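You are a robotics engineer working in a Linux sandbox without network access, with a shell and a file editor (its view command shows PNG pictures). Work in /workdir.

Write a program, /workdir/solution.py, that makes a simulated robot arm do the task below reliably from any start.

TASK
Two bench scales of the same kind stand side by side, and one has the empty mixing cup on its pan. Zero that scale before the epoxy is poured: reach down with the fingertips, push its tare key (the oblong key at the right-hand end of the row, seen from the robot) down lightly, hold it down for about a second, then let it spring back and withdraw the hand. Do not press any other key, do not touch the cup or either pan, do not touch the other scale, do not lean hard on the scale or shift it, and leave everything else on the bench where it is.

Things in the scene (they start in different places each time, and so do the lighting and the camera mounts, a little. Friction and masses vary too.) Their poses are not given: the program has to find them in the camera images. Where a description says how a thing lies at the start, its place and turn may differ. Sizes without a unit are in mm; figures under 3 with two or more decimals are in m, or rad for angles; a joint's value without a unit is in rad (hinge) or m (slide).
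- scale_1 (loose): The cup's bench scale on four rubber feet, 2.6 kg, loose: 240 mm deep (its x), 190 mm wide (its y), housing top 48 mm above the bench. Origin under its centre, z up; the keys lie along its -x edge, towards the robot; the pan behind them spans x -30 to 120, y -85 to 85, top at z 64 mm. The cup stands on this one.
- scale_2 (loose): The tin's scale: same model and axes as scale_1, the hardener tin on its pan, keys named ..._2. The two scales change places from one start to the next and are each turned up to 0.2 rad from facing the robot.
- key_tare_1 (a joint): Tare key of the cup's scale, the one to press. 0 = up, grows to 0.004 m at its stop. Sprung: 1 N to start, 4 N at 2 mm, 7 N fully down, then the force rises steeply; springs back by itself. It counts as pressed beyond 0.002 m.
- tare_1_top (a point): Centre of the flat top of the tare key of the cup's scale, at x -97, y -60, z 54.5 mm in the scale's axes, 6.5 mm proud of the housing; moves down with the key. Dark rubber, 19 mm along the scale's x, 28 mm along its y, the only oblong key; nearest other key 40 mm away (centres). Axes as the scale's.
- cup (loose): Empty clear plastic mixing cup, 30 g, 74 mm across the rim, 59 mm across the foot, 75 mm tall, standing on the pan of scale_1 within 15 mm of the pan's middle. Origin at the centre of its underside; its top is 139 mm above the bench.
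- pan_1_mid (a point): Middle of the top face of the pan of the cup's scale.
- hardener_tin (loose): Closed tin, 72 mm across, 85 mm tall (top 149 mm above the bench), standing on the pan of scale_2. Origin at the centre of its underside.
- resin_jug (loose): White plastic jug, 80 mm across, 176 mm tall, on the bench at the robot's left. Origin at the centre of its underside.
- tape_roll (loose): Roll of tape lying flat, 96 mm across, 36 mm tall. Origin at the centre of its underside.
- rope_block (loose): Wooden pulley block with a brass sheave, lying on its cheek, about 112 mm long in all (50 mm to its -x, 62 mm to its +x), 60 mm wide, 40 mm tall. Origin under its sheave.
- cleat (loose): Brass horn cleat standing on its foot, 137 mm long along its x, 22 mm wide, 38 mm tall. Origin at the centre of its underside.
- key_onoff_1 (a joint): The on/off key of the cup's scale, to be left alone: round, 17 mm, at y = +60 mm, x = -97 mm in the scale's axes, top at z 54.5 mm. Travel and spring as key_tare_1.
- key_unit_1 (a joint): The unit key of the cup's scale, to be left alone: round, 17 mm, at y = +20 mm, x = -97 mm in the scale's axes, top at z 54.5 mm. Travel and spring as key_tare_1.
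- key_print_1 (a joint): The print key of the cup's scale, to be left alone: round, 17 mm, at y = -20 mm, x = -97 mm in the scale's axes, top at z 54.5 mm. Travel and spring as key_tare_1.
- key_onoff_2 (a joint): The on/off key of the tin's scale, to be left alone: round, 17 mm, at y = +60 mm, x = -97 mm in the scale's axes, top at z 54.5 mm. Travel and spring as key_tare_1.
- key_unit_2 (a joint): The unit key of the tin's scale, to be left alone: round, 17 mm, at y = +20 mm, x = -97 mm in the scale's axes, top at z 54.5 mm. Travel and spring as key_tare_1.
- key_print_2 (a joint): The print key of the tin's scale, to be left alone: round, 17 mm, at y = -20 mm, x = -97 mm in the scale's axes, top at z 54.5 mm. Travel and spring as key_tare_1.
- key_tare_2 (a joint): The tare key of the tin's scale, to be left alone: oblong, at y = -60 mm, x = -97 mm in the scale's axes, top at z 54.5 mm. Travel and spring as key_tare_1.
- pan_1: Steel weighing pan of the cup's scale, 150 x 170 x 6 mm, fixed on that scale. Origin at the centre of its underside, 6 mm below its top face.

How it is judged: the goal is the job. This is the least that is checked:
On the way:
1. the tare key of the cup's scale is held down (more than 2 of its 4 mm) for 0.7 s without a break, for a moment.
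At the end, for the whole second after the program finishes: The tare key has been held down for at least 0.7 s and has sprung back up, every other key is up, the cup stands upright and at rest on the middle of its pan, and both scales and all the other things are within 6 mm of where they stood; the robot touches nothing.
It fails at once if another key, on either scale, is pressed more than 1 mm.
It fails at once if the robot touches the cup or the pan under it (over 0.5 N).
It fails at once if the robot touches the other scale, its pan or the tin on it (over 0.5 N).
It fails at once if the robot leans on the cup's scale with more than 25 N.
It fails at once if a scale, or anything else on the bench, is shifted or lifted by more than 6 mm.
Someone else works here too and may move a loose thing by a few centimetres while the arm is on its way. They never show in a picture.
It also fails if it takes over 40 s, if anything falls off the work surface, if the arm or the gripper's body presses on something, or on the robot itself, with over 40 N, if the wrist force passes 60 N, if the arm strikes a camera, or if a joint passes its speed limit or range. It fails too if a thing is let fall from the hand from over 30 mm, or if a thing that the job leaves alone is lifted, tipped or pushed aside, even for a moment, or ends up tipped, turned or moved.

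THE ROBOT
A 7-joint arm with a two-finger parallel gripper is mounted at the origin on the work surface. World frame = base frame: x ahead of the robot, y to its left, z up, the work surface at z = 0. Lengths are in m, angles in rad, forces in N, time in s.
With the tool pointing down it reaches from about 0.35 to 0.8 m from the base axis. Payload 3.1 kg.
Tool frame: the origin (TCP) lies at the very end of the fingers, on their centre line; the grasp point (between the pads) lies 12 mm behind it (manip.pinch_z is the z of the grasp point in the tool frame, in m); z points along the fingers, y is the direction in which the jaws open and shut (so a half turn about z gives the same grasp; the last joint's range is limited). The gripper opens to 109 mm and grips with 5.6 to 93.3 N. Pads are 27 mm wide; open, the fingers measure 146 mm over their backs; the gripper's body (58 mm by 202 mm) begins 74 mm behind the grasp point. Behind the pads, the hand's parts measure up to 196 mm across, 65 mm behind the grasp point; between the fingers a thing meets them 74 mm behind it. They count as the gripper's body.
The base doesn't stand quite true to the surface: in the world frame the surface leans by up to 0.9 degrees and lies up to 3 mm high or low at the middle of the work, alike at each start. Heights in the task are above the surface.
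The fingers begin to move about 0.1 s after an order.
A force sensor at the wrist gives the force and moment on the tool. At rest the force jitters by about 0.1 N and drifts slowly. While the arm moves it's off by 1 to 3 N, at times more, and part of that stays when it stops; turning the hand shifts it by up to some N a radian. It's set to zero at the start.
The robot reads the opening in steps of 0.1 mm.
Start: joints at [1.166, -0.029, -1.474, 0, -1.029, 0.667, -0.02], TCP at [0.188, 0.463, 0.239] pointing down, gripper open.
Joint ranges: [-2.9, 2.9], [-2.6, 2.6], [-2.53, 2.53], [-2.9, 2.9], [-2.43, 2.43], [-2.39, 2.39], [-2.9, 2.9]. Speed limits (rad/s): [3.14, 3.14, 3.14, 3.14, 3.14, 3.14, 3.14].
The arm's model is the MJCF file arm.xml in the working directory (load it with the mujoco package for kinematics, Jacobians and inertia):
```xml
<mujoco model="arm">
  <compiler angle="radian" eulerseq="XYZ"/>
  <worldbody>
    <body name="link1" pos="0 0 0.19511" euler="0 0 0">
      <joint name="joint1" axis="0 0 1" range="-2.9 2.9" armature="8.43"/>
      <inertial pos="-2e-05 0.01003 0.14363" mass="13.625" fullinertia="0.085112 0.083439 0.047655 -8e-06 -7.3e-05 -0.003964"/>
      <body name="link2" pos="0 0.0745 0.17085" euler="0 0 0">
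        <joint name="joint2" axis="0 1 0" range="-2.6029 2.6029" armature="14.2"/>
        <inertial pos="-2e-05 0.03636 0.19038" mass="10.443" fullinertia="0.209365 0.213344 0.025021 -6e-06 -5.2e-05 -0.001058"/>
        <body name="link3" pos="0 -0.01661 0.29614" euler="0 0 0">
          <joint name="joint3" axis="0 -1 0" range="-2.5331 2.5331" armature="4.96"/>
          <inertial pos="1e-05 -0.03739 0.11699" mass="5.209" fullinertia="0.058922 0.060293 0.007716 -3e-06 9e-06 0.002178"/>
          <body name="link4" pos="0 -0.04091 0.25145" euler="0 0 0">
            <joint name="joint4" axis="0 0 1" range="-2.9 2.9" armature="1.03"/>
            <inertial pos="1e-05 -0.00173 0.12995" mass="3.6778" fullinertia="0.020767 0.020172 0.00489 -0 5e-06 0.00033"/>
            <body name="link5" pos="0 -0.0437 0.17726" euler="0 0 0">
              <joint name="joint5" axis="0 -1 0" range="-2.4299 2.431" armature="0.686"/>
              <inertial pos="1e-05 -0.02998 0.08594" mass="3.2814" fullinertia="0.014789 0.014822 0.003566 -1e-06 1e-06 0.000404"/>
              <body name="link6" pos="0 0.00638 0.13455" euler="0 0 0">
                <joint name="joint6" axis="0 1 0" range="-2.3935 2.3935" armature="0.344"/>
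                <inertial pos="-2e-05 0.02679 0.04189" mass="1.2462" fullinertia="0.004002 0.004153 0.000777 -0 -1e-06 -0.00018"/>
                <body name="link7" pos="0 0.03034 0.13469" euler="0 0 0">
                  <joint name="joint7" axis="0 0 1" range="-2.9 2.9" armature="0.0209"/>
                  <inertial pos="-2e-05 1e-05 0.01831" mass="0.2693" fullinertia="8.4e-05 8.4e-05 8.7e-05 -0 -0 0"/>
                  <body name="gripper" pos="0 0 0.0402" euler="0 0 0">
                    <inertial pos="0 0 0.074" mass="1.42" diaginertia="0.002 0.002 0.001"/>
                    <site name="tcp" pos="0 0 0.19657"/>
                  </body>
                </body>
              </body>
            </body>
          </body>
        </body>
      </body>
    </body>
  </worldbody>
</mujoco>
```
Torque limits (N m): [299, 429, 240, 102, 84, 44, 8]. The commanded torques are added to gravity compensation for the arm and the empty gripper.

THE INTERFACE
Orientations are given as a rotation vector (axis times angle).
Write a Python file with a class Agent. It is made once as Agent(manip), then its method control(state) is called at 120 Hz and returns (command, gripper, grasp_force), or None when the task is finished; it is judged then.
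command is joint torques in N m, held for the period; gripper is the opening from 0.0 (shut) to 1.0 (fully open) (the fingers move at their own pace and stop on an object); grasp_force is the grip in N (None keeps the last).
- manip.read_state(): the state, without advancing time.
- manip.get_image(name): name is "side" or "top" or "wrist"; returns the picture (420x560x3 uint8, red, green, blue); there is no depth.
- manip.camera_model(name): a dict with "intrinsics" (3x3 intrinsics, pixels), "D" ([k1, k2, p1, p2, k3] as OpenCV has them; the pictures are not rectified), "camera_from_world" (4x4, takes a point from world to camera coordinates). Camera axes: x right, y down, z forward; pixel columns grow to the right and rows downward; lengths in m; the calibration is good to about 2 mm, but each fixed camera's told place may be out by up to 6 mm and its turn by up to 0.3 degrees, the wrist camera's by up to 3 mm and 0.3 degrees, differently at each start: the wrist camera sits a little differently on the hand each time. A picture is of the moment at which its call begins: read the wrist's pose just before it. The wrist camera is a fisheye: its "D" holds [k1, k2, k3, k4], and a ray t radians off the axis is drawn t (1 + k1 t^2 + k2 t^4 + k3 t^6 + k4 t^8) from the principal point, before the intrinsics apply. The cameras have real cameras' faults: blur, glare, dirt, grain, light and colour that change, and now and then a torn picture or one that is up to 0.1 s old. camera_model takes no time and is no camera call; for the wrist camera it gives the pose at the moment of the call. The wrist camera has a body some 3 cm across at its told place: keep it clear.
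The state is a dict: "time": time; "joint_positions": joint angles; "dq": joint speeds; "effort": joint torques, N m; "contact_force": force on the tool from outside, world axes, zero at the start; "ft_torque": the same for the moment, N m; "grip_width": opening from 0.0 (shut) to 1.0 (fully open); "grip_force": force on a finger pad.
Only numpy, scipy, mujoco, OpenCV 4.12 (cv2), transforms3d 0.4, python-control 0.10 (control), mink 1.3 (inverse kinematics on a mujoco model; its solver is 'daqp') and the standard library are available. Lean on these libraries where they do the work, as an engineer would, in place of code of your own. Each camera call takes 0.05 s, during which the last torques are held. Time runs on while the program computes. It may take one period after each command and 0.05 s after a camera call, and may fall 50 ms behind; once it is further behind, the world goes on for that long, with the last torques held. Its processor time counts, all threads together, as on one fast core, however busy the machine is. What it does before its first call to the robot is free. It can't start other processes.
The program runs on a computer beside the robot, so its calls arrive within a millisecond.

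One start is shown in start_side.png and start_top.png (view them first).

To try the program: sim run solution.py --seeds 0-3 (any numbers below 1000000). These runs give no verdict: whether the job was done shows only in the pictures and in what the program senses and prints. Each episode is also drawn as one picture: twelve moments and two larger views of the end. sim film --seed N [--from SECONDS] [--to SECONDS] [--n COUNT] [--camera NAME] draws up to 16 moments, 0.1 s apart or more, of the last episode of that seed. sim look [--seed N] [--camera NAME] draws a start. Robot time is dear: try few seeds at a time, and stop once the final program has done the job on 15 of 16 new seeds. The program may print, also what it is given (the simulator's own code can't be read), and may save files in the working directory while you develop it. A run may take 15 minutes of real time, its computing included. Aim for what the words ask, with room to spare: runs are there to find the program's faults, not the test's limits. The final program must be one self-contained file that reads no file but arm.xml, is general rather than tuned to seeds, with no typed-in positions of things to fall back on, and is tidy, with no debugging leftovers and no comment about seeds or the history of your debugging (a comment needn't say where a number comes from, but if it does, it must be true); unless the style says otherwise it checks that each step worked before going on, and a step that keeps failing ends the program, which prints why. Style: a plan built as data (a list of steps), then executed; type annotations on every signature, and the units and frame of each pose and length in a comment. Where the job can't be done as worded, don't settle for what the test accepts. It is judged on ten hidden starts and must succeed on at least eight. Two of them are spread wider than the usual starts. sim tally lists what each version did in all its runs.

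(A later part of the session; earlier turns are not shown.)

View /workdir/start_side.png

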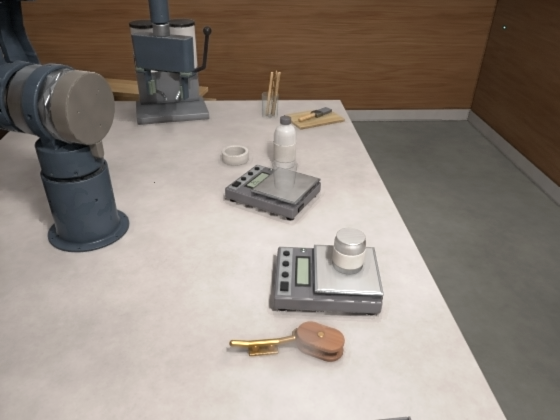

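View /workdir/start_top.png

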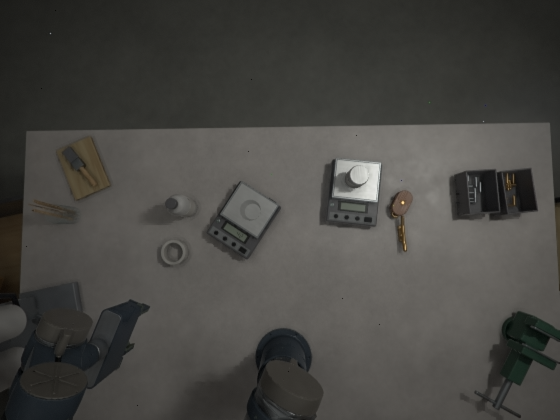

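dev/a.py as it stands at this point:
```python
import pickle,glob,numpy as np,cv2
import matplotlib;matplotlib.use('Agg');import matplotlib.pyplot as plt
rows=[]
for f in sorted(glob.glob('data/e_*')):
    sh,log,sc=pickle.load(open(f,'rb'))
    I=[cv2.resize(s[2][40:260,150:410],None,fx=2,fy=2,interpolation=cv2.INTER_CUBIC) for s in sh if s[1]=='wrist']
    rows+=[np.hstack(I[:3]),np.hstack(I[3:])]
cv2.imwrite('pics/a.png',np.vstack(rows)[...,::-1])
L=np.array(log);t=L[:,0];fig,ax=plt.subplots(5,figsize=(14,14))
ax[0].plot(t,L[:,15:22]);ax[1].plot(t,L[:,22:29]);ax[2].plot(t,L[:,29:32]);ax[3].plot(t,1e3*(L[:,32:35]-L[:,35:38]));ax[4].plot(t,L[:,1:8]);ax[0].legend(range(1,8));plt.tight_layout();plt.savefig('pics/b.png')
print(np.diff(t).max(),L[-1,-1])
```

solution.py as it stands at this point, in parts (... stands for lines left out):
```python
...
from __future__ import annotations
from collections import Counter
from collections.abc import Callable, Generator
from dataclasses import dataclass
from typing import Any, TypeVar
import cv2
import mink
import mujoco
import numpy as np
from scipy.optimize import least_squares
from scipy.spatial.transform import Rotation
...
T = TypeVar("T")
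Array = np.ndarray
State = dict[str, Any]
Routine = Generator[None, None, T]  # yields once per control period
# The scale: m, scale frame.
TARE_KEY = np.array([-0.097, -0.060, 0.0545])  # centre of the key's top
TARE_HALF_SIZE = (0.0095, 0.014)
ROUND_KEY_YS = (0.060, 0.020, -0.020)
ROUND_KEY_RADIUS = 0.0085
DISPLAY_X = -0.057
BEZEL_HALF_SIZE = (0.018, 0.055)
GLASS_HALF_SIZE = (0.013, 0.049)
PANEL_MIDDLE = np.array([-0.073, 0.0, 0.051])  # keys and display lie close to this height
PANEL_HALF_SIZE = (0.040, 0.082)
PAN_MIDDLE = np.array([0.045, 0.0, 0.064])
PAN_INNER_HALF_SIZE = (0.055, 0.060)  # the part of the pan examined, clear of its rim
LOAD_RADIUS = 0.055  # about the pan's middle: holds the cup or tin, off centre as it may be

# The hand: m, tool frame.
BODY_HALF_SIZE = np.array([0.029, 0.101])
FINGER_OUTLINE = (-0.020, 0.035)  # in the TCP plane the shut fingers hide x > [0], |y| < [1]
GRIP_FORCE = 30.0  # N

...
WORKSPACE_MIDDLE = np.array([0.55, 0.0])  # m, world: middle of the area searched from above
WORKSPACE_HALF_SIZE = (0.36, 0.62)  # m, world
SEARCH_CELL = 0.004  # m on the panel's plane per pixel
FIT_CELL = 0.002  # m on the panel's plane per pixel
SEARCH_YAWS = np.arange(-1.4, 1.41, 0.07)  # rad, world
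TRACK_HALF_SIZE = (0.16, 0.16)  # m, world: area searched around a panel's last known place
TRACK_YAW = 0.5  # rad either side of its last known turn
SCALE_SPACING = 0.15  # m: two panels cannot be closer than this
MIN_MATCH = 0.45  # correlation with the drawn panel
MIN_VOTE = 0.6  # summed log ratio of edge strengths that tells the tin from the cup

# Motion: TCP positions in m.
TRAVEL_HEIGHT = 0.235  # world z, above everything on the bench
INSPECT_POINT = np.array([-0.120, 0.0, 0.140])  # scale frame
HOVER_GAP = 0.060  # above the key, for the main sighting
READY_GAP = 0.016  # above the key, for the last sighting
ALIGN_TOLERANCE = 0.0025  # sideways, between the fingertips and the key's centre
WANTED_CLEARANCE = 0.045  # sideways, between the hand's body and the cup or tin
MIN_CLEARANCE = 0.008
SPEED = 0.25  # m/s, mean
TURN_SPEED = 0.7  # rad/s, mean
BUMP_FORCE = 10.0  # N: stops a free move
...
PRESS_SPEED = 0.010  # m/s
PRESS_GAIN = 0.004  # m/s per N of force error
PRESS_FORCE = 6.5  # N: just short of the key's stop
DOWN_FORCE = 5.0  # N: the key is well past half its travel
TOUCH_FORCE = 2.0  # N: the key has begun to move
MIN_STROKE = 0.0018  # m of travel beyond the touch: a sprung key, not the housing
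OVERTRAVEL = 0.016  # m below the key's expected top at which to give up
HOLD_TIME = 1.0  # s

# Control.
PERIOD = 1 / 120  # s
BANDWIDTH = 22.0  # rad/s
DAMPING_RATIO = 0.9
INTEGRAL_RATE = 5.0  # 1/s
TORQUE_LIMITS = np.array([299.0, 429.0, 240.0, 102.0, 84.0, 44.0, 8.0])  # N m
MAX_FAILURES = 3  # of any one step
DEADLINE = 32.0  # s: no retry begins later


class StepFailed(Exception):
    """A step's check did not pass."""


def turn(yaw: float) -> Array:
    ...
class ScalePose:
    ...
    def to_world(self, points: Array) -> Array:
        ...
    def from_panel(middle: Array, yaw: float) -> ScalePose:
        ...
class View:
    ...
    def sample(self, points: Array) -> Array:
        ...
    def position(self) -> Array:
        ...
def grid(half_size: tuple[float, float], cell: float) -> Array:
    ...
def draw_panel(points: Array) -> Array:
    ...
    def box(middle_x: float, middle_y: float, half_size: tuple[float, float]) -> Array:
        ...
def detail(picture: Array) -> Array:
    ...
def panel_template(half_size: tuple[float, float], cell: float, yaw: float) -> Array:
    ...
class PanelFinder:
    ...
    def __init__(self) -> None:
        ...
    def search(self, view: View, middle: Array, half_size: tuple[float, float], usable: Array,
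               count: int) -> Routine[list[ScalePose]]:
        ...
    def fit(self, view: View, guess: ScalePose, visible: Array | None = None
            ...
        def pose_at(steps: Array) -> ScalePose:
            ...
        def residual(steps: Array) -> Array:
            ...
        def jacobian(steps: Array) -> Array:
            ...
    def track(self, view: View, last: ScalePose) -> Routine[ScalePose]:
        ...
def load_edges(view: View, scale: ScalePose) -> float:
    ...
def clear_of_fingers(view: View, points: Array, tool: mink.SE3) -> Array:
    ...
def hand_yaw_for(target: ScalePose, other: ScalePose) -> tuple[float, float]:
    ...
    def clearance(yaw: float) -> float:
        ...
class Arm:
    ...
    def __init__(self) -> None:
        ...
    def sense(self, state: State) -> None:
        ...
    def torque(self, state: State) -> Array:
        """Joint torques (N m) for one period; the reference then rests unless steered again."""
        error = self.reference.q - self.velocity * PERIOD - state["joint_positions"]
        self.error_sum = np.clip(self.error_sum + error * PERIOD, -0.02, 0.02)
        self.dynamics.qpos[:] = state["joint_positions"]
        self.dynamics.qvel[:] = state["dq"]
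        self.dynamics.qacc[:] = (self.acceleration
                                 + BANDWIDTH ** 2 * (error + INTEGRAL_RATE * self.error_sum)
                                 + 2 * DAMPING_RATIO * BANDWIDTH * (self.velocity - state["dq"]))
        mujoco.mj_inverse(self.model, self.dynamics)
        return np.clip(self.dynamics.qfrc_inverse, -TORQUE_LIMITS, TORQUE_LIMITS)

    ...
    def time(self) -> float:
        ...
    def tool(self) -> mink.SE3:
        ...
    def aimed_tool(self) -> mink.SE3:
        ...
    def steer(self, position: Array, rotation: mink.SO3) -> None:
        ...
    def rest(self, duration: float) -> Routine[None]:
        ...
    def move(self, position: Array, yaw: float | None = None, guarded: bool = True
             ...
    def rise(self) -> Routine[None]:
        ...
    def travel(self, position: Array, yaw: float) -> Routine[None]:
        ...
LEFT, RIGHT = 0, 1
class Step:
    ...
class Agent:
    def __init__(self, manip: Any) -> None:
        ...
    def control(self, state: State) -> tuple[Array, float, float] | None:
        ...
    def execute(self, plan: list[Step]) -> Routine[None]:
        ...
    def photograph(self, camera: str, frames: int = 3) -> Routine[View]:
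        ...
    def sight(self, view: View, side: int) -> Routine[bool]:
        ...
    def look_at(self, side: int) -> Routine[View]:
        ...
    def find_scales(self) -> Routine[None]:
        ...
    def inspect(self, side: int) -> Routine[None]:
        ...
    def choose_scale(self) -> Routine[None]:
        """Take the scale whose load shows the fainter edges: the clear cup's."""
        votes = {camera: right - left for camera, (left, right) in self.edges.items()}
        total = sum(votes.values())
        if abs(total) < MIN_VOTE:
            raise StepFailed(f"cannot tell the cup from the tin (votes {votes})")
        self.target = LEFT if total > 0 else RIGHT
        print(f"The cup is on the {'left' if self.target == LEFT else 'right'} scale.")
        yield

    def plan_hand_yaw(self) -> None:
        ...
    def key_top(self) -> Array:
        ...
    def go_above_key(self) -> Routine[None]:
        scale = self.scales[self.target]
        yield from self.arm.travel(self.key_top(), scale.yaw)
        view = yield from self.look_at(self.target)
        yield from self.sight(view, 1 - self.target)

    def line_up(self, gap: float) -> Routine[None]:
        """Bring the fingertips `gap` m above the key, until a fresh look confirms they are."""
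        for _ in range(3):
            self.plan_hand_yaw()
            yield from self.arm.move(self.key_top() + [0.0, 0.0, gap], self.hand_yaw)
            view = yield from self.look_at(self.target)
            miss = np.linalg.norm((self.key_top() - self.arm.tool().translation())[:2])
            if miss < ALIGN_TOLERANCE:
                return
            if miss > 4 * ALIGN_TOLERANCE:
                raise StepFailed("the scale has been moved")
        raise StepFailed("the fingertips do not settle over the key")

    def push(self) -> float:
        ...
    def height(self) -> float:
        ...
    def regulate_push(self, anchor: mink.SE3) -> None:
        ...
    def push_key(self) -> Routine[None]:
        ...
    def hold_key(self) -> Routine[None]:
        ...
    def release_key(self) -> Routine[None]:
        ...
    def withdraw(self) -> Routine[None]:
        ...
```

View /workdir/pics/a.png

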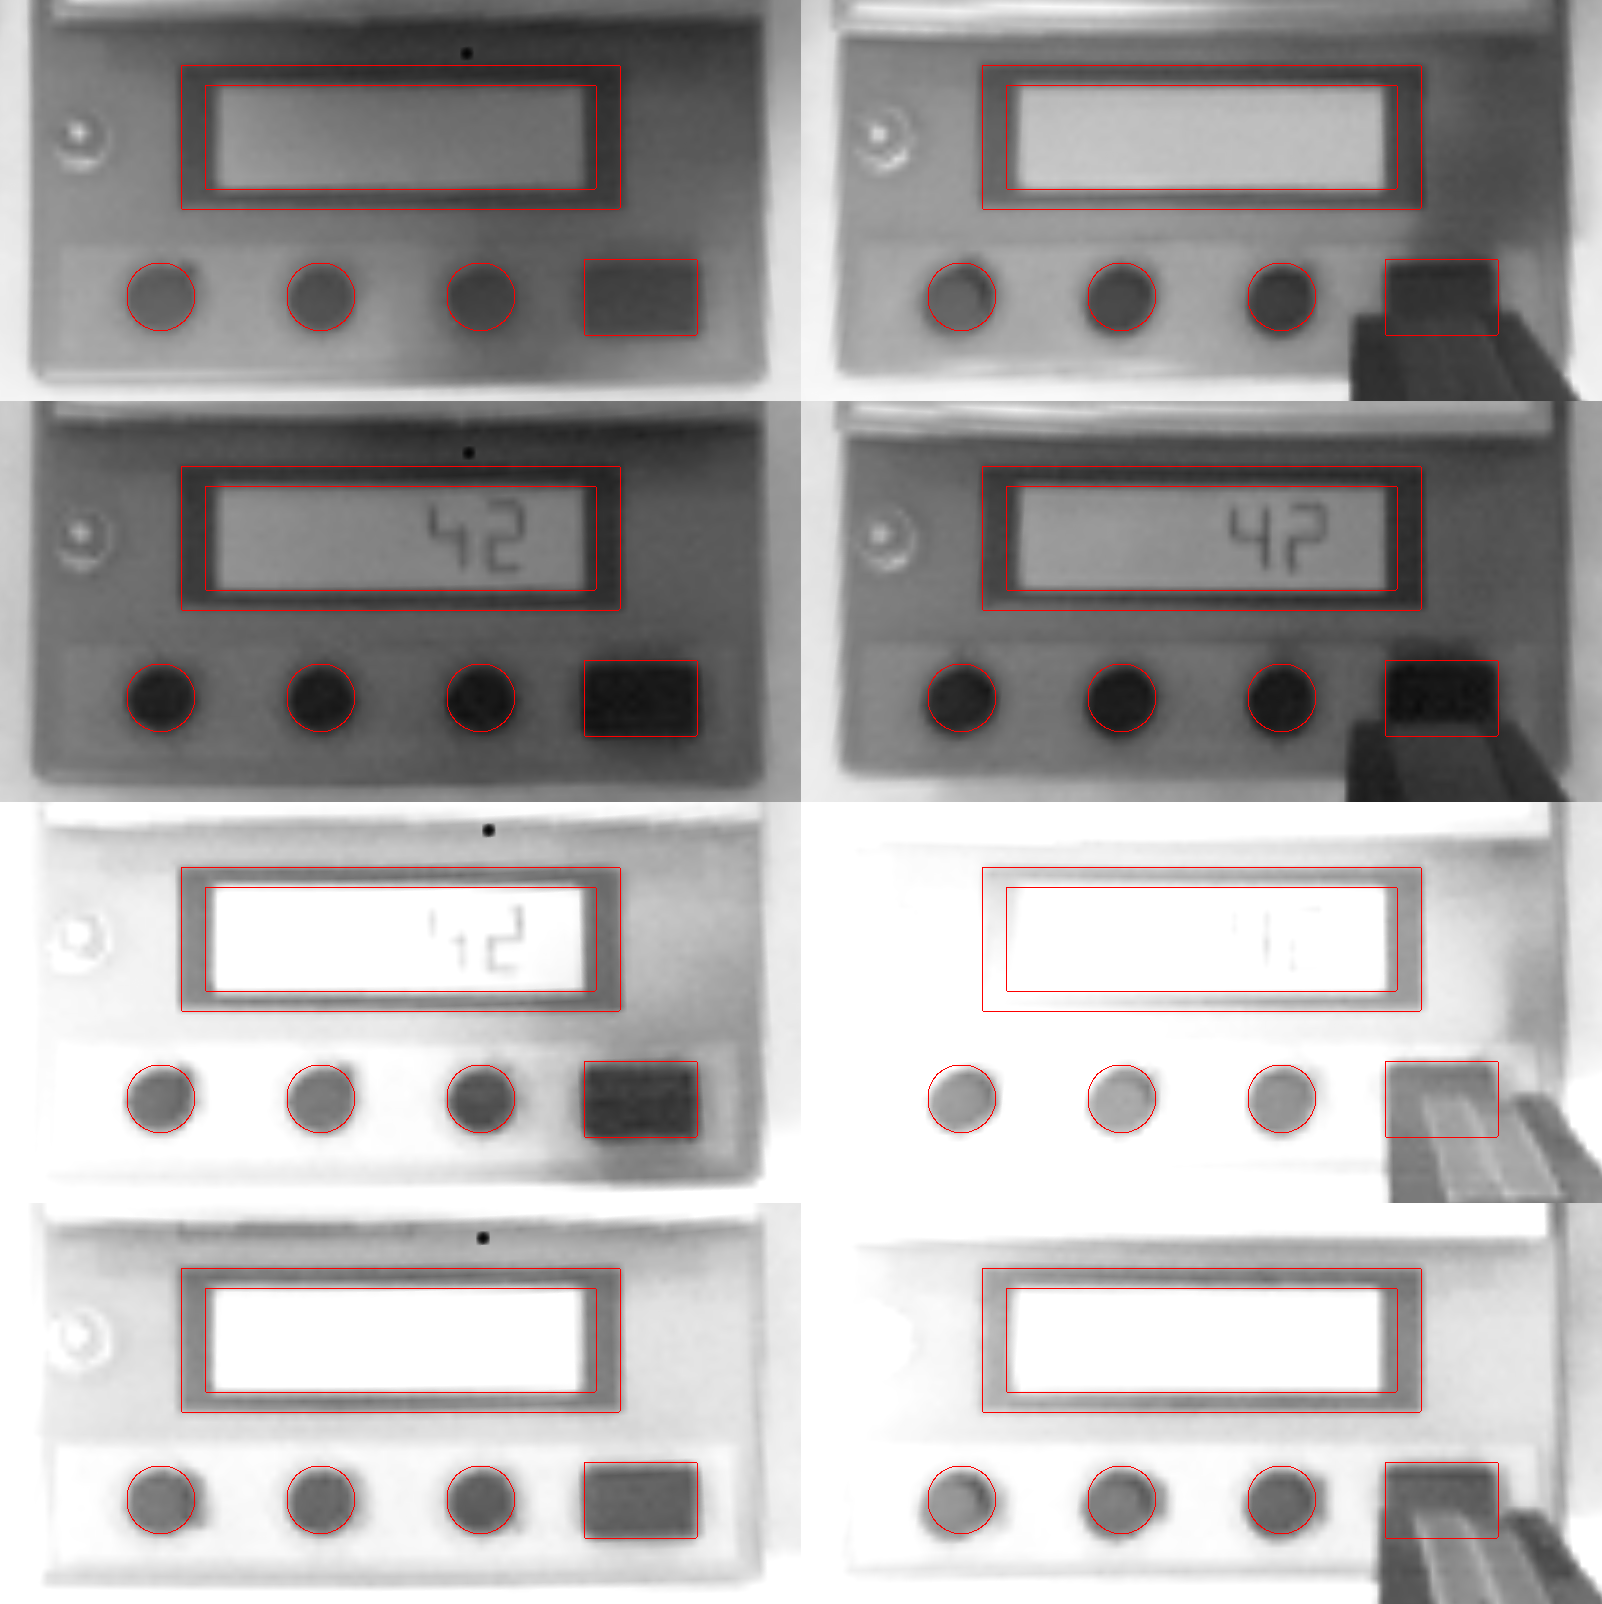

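```bash
cd /workdir; python - <<'E'
s=open('solution.py').read()
s=s.replace("GLASS_HALF_SIZE = (0.013, 0.049)","GLASS_HALF_SIZE = (0.013, 0.046)").replace("MIN_MATCH = 0.45","MIN_MATCH = 0.5")
s=s.replace("""            view = yield from self.look_at(self.target)
            miss""","""            yield from self.look_at(self.target)
            miss""")
s=s.replace('''        """Joint torques (N m) for one period; the reference then rests unless steered again."""''','''        """Joint torques (N m) that track the reference for one period."""''')
open('solution.py','w').write(s)
E
cat > dev/wrap.py <<'E'

_Base=Agent
import pickle
class Agent(_Base):
    def __init__(s,m):
        super().__init__(m);s.log=[];s.views=[];s.fits=[];s.ev=[];s.pre=None
        f=s.finder.fit
        def fit(v,g,vis=None):
            p,mm=f(v,g,vis);s.fits.append((s.arm.time,v.fisheye,*p.to_world(TARE_KEY),p.yaw,mm));return p,mm
        s.finder.fit=fit
    def photograph(s,c,frames=3):
        v=yield from super().photograph(c,frames)
        s.views.append((s.arm.time,c,(np.exp(v.brightness)-4).round().astype('u1'),v.model,s.arm.state));return v
    def push_key(s):
        s.ev.append(s.arm.time);yield from super().push_key()
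    def control(s,st):
        r=super().control(st)
        s.log.append(np.r_[st['time'],s.arm.tool().translation(),s.arm.aimed_tool().translation(),st['contact_force'],s.idle_force,st['ft_torque']])
        if r is None:
            end={c:s.manip.get_image(c) for c in('wrist',)}
            F=np.array(s.fits);L=np.array(s.log)
            k=f"{abs(F[0,2])*1e5:.0f}"
            p=L[:,9]-L[:,10];on=(L[:,0]>s.ev[-1])&(p>4) if s.ev else p>99
            print('id',k,'votes',{c:round(b-a,2) for c,(a,b) in s.edges.items()},'matches',F[:,6].round(2).tolist())
            if on.any(): print(f"T>4N {L[on,0].max()-L[on,0].min():.2f} peak {p[L[:,0]>s.ev[-1]].max():.1f} touch-key {1e3*(s.touch_height-s.key_top()[2]):.1f} touch_z {1e3*s.touch_height:.1f} key {s.key_top().round(3)} yaw {s.scales[s.target].yaw:.2f} hand {s.hand_yaw:.2f}")
            pickle.dump(dict(log=L,views=s.views,fits=F,ev=s.ev,end=end,scales=[(a.origin,a.yaw) for a in s.scales],target=s.target),open(f'data/r_{k}.pkl','wb'))
        return r
E
cat solution.py dev/wrap.py > dev/logged.py; sim run dev/logged.py --seeds 0-2
```

```text
seed 0: ran (22.74 s, 0.23 s of it while the program computed)
  peaks (forces smoothed over 0.04 s; joint_speed as a share of its limit): {'wrist_N': 6.49, 'joint_speed': 0.35}
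  printed:
    The cup is on the left scale.
    Held with 6.5 N, 2.8 mm beyond the first touch.
    Done: the tare key was held down and has sprung back.
    id 59720 votes {'top': 1.25, 'side': 0.86, 'wrist': 1.57} matches [0.79, 0.76, 0.87, 0.89, 0.88, 0.86, 0.86, 0.79, 0.87, 0.83]
    T>4N 1.37 peak 6.7 touch-key -3.3 touch_z 53.8 key [0.538 0.088 0.057] yaw 0.05 hand 0.06
seed 1: ran (21.97 s, 0.25 s of it while the program computed)
  peaks (forces smoothed over 0.04 s; joint_speed as a share of its limit): {'wrist_N': 6.8, 'joint_speed': 0.29}
  printed:
    The cup is on the right scale.
    Held with 6.6 N, 2.9 mm beyond the first touch.
    Done: the tare key was held down and has sprung back.
    id 40112 votes {'top': -0.42, 'side': -1.55, 'wrist': -1.16} matches [0.81, 0.8, 0.87, 0.86, 0.85, 0.86, 0.83, 0.73, 0.85, 0.84]
    T>4N 1.36 peak 6.7 touch-key -2.2 touch_z 53.2 key [ 0.403 -0.3    0.055] yaw -0.30 hand -0.30
seed 2: ran (21.45 s, 0.23 s of it while the program computed)
  peaks (forces smoothed over 0.04 s; joint_speed as a share of its limit): {'wrist_N': 6.93, 'joint_speed': 0.27}
  printed:
    The cup is on the right scale.
    Held with 6.5 N, 3.2 mm beyond the first touch.
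    Done: the tare key was held down and has sprung back.
    id 58703 votes {'top': -1.17, 'side': -3.46, 'wrist': -0.48} matches [0.72, 0.71, 0.85, 0.82, 0.84, 0.79, 0.8, 0.71, 0.8, 0.75]
    T>4N 1.38 peak 6.6 touch-key -0.9 touch_z 52.6 key [ 0.581 -0.202  0.054] yaw 0.36 hand 0.36
seed 0 drawn, picture: /workdir/pics/film_7_0.png
seed 1 drawn, picture: /workdir/pics/film_7_1.png
seed 2 drawn, picture: /workdir/pics/film_7_2.png
3 run
```

```bash
cd /workdir; cat > dev/p.py <<'E'
import pickle,glob,numpy as np,cv2,sys
import matplotlib;matplotlib.use('Agg');import matplotlib.pyplot as plt
fs=[f'data/r_{k}.pkl' for k in sys.argv[1:]];fig,ax=plt.subplots(len(fs),3,figsize=(16,3.5*len(fs)),squeeze=False)
for a,f in zip(ax,fs):
    D=pickle.load(open(f,'rb'));L=D['log'];a[0].plot(L[:,0],L[:,7:10]);L=L[L[:,0]>D['ev'][-1]+.15];L=L[L[:,3]<.075]
    a[1].plot(L[:,0],L[:,9]-L[:,10]);a[1].plot(L[:,0],1e3*(L[:,1:3]-L[0,1:3]));a[2].plot(1e3*L[:,3],L[:,9]-L[:,10]);a[2].set_xlim(47,60);a[2].grid();a[1].grid()
    print(D['fits'].round(4)[:,[0,2,3,4,5]],D['ev'])
plt.tight_layout();plt.savefig('pics/b.png')
E
python dev/p.py 59720 40112 58703; sim film --seed 1 --from 16.5 --to 22 --n 8 --camera side
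```

View /workdir/pics/b.png

View /workdir/pics/film_7_1.png

```text
[[ 0.9333  0.5972 -0.2431  0.0545  0.4152]
 [ 0.9417  0.5405  0.0895  0.0545  0.0349]
 [ 3.7833  0.5376  0.0894  0.0595  0.05  ]
 [ 5.0917  0.5372  0.0888  0.0571  0.052 ]
 [ 8.4     0.5949 -0.2436  0.0569  0.4232]
 [ 9.725   0.5947 -0.244   0.0544  0.4214]
 [12.8083  0.538   0.0882  0.0601  0.0501]
 [12.9417  0.5952 -0.2379  0.057   0.4223]
 [14.3583  0.5383  0.0876  0.0585  0.0552]
 [15.4917  0.5378  0.0875  0.0571  0.0532]] [15.5]
[[ 0.9333  0.4011 -0.2944  0.0545 -0.3049]
 [ 1.      0.4463  0.1437  0.0545 -0.0287]
 [ 3.7333  0.4477  0.141   0.0578 -0.0193]
 [ 5.0583  0.4479  0.1408  0.0567 -0.0178]
 [ 8.7167  0.4026 -0.2987  0.0579 -0.2993]
 [10.0333  0.4028 -0.2988  0.0566 -0.2981]
 [12.2167  0.4024 -0.2995  0.0573 -0.3015]
 [12.3417  0.4469  0.1358  0.0585 -0.0238]
 [13.7667  0.4028 -0.2998  0.0559 -0.2956]
 [14.9083  0.4029 -0.3     0.0554 -0.296 ]] [14.9167]
[[ 0.9417  0.587  -0.1994  0.0545  0.3614]
 [ 0.95    0.5491  0.102   0.0545  0.4805]
 [ 3.7917  0.5434  0.0987  0.0574  0.4805]
 [ 5.1167  0.543   0.0988  0.0562  0.4789]
 [ 8.2167  0.5815 -0.2016  0.057   0.3608]
 [ 9.5417  0.5808 -0.2014  0.0556  0.3559]
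 [11.7417  0.5815 -0.202   0.0557  0.3593]
 [11.8667  0.5443  0.0941  0.0568  0.4718]
 [13.3     0.5817 -0.2018  0.0543  0.363 ]
 [14.4333  0.5812 -0.2016  0.0536  0.3618]] [14.4417]
picture: /workdir/pics/part_0_1.png
```

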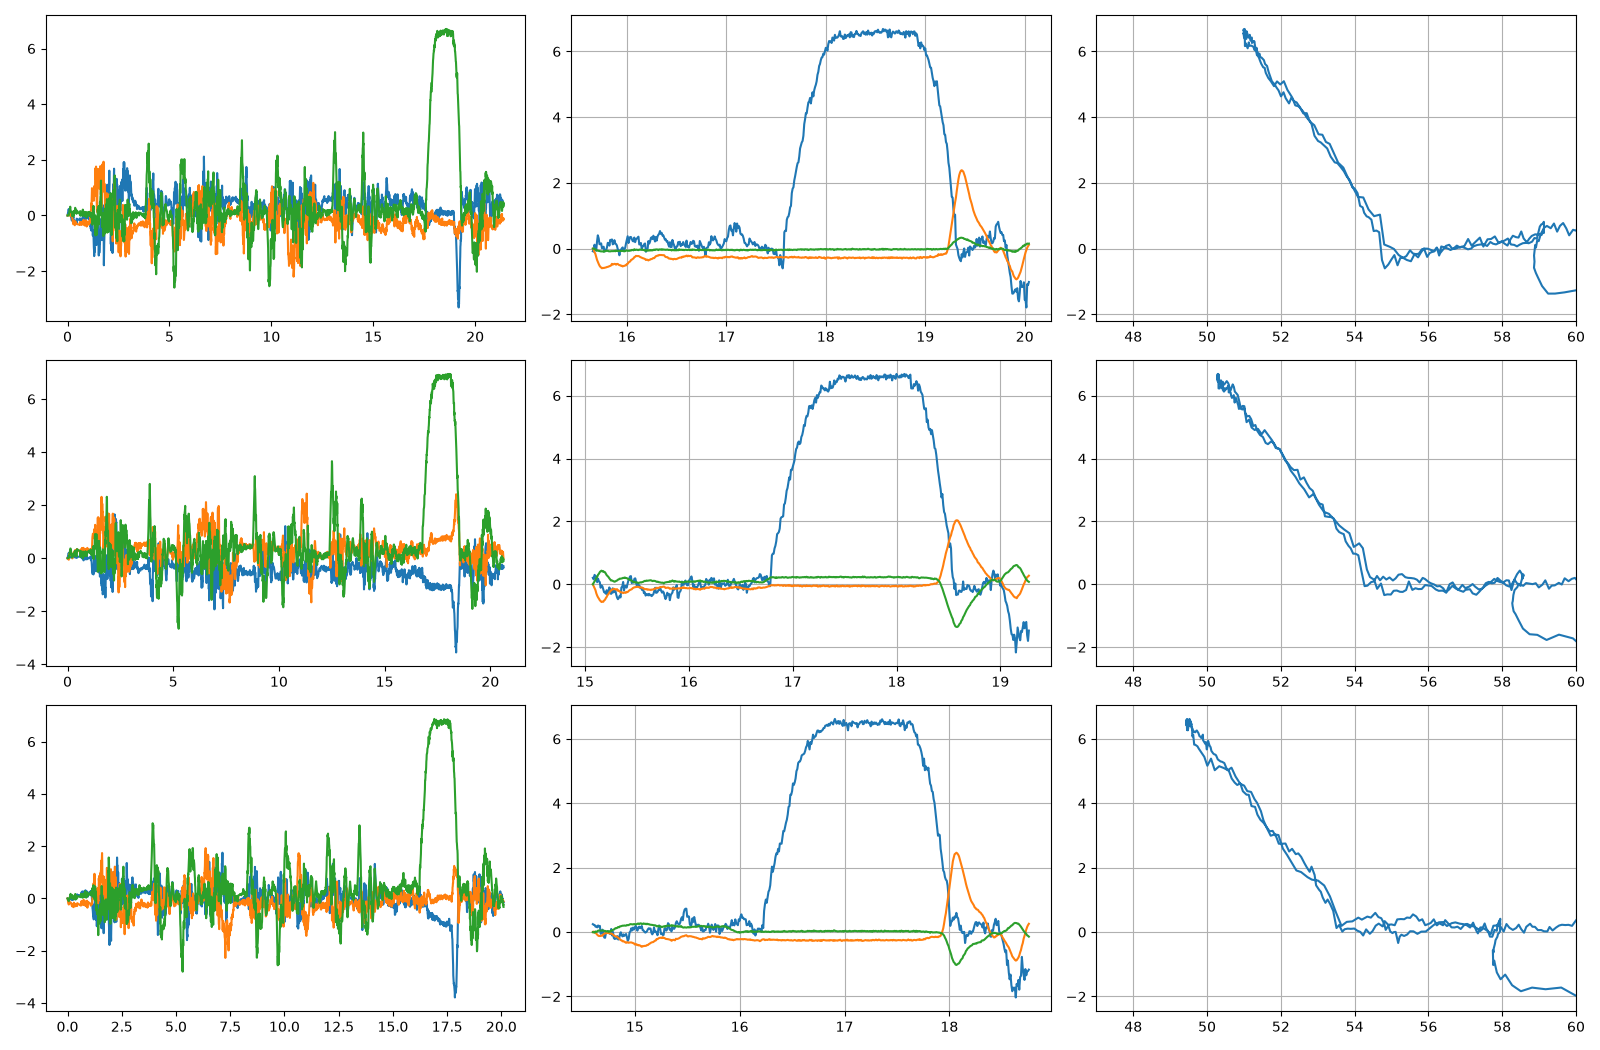

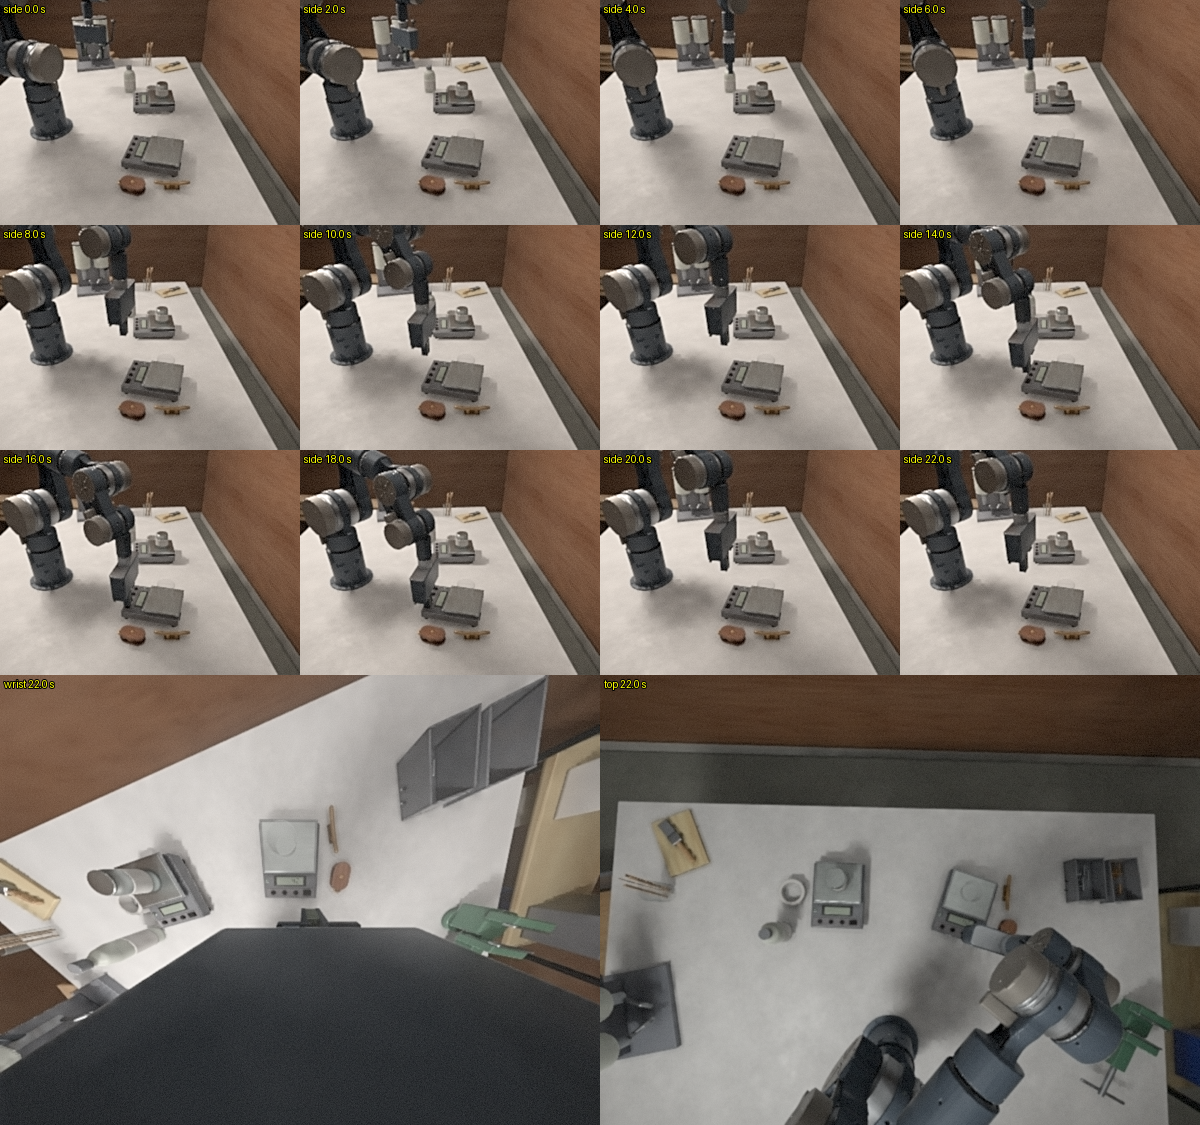

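```bash
cd /workdir; cat > dev/f.py <<'E'
import pickle,glob,numpy as np,mujoco,cv2
from scipy.ndimage import gaussian_filter1d as G
np.set_printoptions(precision=2,suppress=True)
m=mujoco.MjModel.from_xml_path('arm.xml');m.opt.gravity[:]=0;d=mujoco.MjData(m)
for f in glob.glob('data/e_*'):
    L=np.array(pickle.load(open(f,'rb'))[1]);v=G(L[:,8:15],3,axis=0);a=np.gradient(v,L[:,0],axis=0);r=[]
    for i in range(len(L)):
        d.qpos[:]=L[i,1:8];d.qvel[:]=v[i];d.qacc[:]=a[i];mujoco.mj_inverse(m,d);r.append(d.qfrc_inverse.copy())
    r=G(L[:,22:29],3,axis=0)-r;o=[]
    for j in range(7):
        k=abs(v[:,j])>.02
        o.append(np.linalg.lstsq(np.c_[np.sign(v[k,j]),v[k,j],np.ones(k.sum())],r[k,j],rcond=None)[0])
    print(np.array(o).T)
D=pickle.load(open('data/r_58703.pkl','rb'))
I=[cv2.resize(v[2][60:260,170:400],None,fx=2.3,fy=2.3,interpolation=cv2.INTER_CUBIC) for v in D['views'] if v[1]=='wrist']
cv2.imwrite('pics/a.png',np.vstack([np.hstack([I[1],I[3],I[4]]),np.hstack([I[5],I[6],I[0]])]))
E
python dev/f.py
```

View /workdir/pics/a.png

```text
[[ 2.19  6.53  3.54  0.    1.16  0.73  0.13]
 [ 2.42  2.22  1.01  0.    0.66  0.26  0.21]
 [-2.19 -0.06 -0.01  0.   -0.01  0.   -0.  ]]
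[[ 2.2   6.78  3.54  0.    1.16  0.73  0.13]
 [ 2.4   2.08  1.01  0.    0.66  0.27  0.21]
 [-2.2   0.    0.01  0.   -0.    0.   -0.  ]]
```

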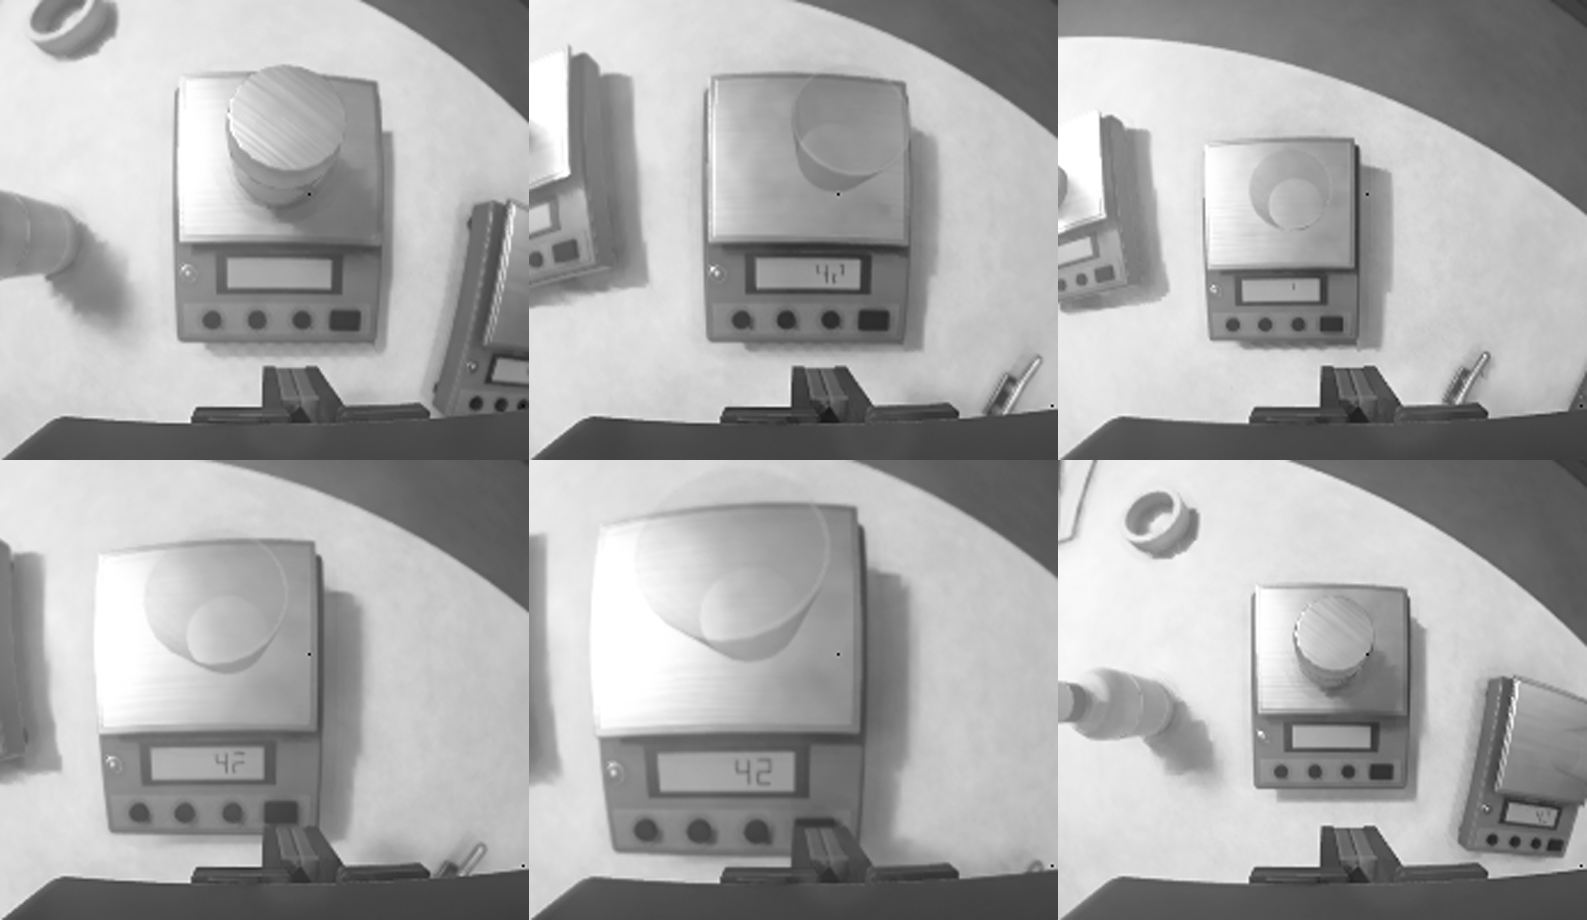

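```bash
cd /workdir; python - <<'E'
s=open('solution.py').read()
def r(a,b):
    global s
    assert s.count(a)==1,a
    s=s.replace(a,b)
r("LOAD_RADIUS = 0.055","LOAD_RADIUS = 0.058")
r("MIN_VOTE = 0.6  # summed log ratio of edge strengths that tells the tin from the cup",
"MAX_VOTE = 1.0  # log ratio of edge strengths: the most that one camera counts for\nMIN_VOTE = 0.5  # sum of the votes that tells the tin from the cup")
r("READY_GAP = 0.016","READY_GAP = 0.012")
r("HOLD_TIME = 1.0  # s","HOLD_TIME = 0.9  # s at DOWN_FORCE or more; pushing and releasing add about 0.2 s")
r("DEADLINE = 32.0","DEADLINE = 29.0")
r("TORQUE_LIMITS = ","FRICTION = np.array([3.5, 5.3, 2.8, 0.0, 1.0, 0.62, 0.1])  # N m fed forward, per joint\nFRICTION_SPEED = 0.002  # rad/s over which that torque builds up\nTORQUE_LIMITS = ")
r("""        return np.clip(self.dynamics.qfrc_inverse, -TORQUE_LIMITS, TORQUE_LIMITS)""",
"""        friction = FRICTION * np.tanh(self.velocity / FRICTION_SPEED)
        return np.clip(self.dynamics.qfrc_inverse + friction, -TORQUE_LIMITS, TORQUE_LIMITS)""")
r("""        votes = {camera: right - left for camera, (left, right) in self.edges.items()}
        total = sum(votes.values())
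""","""        votes = {camera: round(float(np.clip(right - left, -MAX_VOTE, MAX_VOTE)), 2)
                 for camera, (left, right) in self.edges.items()}
        total = sum(votes.values())
""")
r("""        print(f"The cup is on the {'left' if self.target == LEFT else 'right'} scale.")""",
"""        print(f"The cup is on the {'left' if total > 0 else 'right'} scale (votes {votes}).")""")
r("""                raise StepFailed("the scale has been moved")""","""                raise StepFailed(f"the key has been moved by {1000 * miss:.0f} mm")""")
open('solution.py','w').write(s)
E
cat solution.py dev/wrap.py > dev/logged.py; sim run dev/logged.py --seeds 10-13
```

```text
seed 10: ran (22.34 s, 0.05 s of it while the program computed)
  peaks (forces smoothed over 0.04 s; joint_speed as a share of its limit): {'wrist_N': 6.86, 'joint_speed': 0.36}
  printed:
    The cup is on the left scale (votes {'top': 1.0, 'side': 0.3, 'wrist': 1.0}).
    Held with 6.6 N, 3.0 mm beyond the first touch.
    Done: the tare key was held down and has sprung back.
    id 55381 votes {'top': 1.29, 'side': 0.3, 'wrist': 1.08} matches [0.81, 0.78, 0.86, 0.87, 0.87, 0.87, 0.85, 0.81, 0.85, 0.84]
    T>4N 1.27 peak 6.7 touch-key -0.6 touch_z 54.2 key [0.475 0.092 0.055] yaw -0.17 hand -0.17
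seed 11: ran (22.13 s, 0.07 s of it while the program computed)
  peaks (forces smoothed over 0.04 s; joint_speed as a share of its limit): {'wrist_N': 7.52, 'joint_speed': 0.33}
  printed:
    The cup is on the left scale (votes {'top': 0.89, 'side': 1.0, 'wrist': 0.57}).
    Held with 6.6 N, 3.1 mm beyond the first touch.
    Done: the tare key was held down and has sprung back.
    id 53187 votes {'top': 0.89, 'side': 1.35, 'wrist': 0.57} matches [0.76, 0.75, 0.82, 0.81, 0.82, 0.83, 0.82, 0.75, 0.82, 0.79]
    T>4N 1.28 peak 6.8 touch-key 0.2 touch_z 53.7 key [0.536 0.105 0.054] yaw -0.60 hand -0.60
seed 12: ran (21.22 s, 0.08 s of it while the program computed)
  peaks (forces smoothed over 0.04 s; joint_speed as a share of its limit): {'wrist_N': 6.79, 'joint_speed': 0.33}
  printed:
    The cup is on the right scale (votes {'top': -0.71, 'side': -1.0, 'wrist': -0.62}).
    Held with 6.5 N, 3.2 mm beyond the first touch.
    Done: the tare key was held down and has sprung back.
    id 49168 votes {'top': -0.71, 'side': -1.2, 'wrist': -0.62} matches [0.75, 0.76, 0.82, 0.78, 0.84, 0.82, 0.84, 0.77, 0.85, 0.85]
    T>4N 1.27 peak 6.6 touch-key -4.7 touch_z 53.2 key [ 0.494 -0.226  0.058] yaw 0.18 hand 0.18
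seed 13: ran (20.88 s, 0.14 s of it while the program computed)
  peaks (forces smoothed over 0.04 s; joint_speed as a share of its limit): {'wrist_N': 6.74, 'joint_speed': 0.28}
  printed:
    The cup is on the right scale (votes {'top': -0.62, 'side': -0.77, 'wrist': -0.6}).
    Held with 6.6 N, 3.1 mm beyond the first touch.
    Done: the tare key was held down and has sprung back.
    id 42731 votes {'top': -0.62, 'side': -0.77, 'wrist': -0.6} matches [0.74, 0.78, 0.85, 0.84, 0.84, 0.85, 0.83, 0.67, 0.85, 0.83]
    T>4N 1.28 peak 6.7 touch-key -3.1 touch_z 52.9 key [ 0.544 -0.21   0.056] yaw -0.04 hand -0.05
seed 10 drawn, picture: /workdir/pics/film_11_10.png
seed 11 drawn, picture: /workdir/pics/film_11_11.png
seed 12 drawn, picture: /workdir/pics/film_11_12.png
seed 13 drawn, picture: /workdir/pics/film_11_13.png
4 run
```

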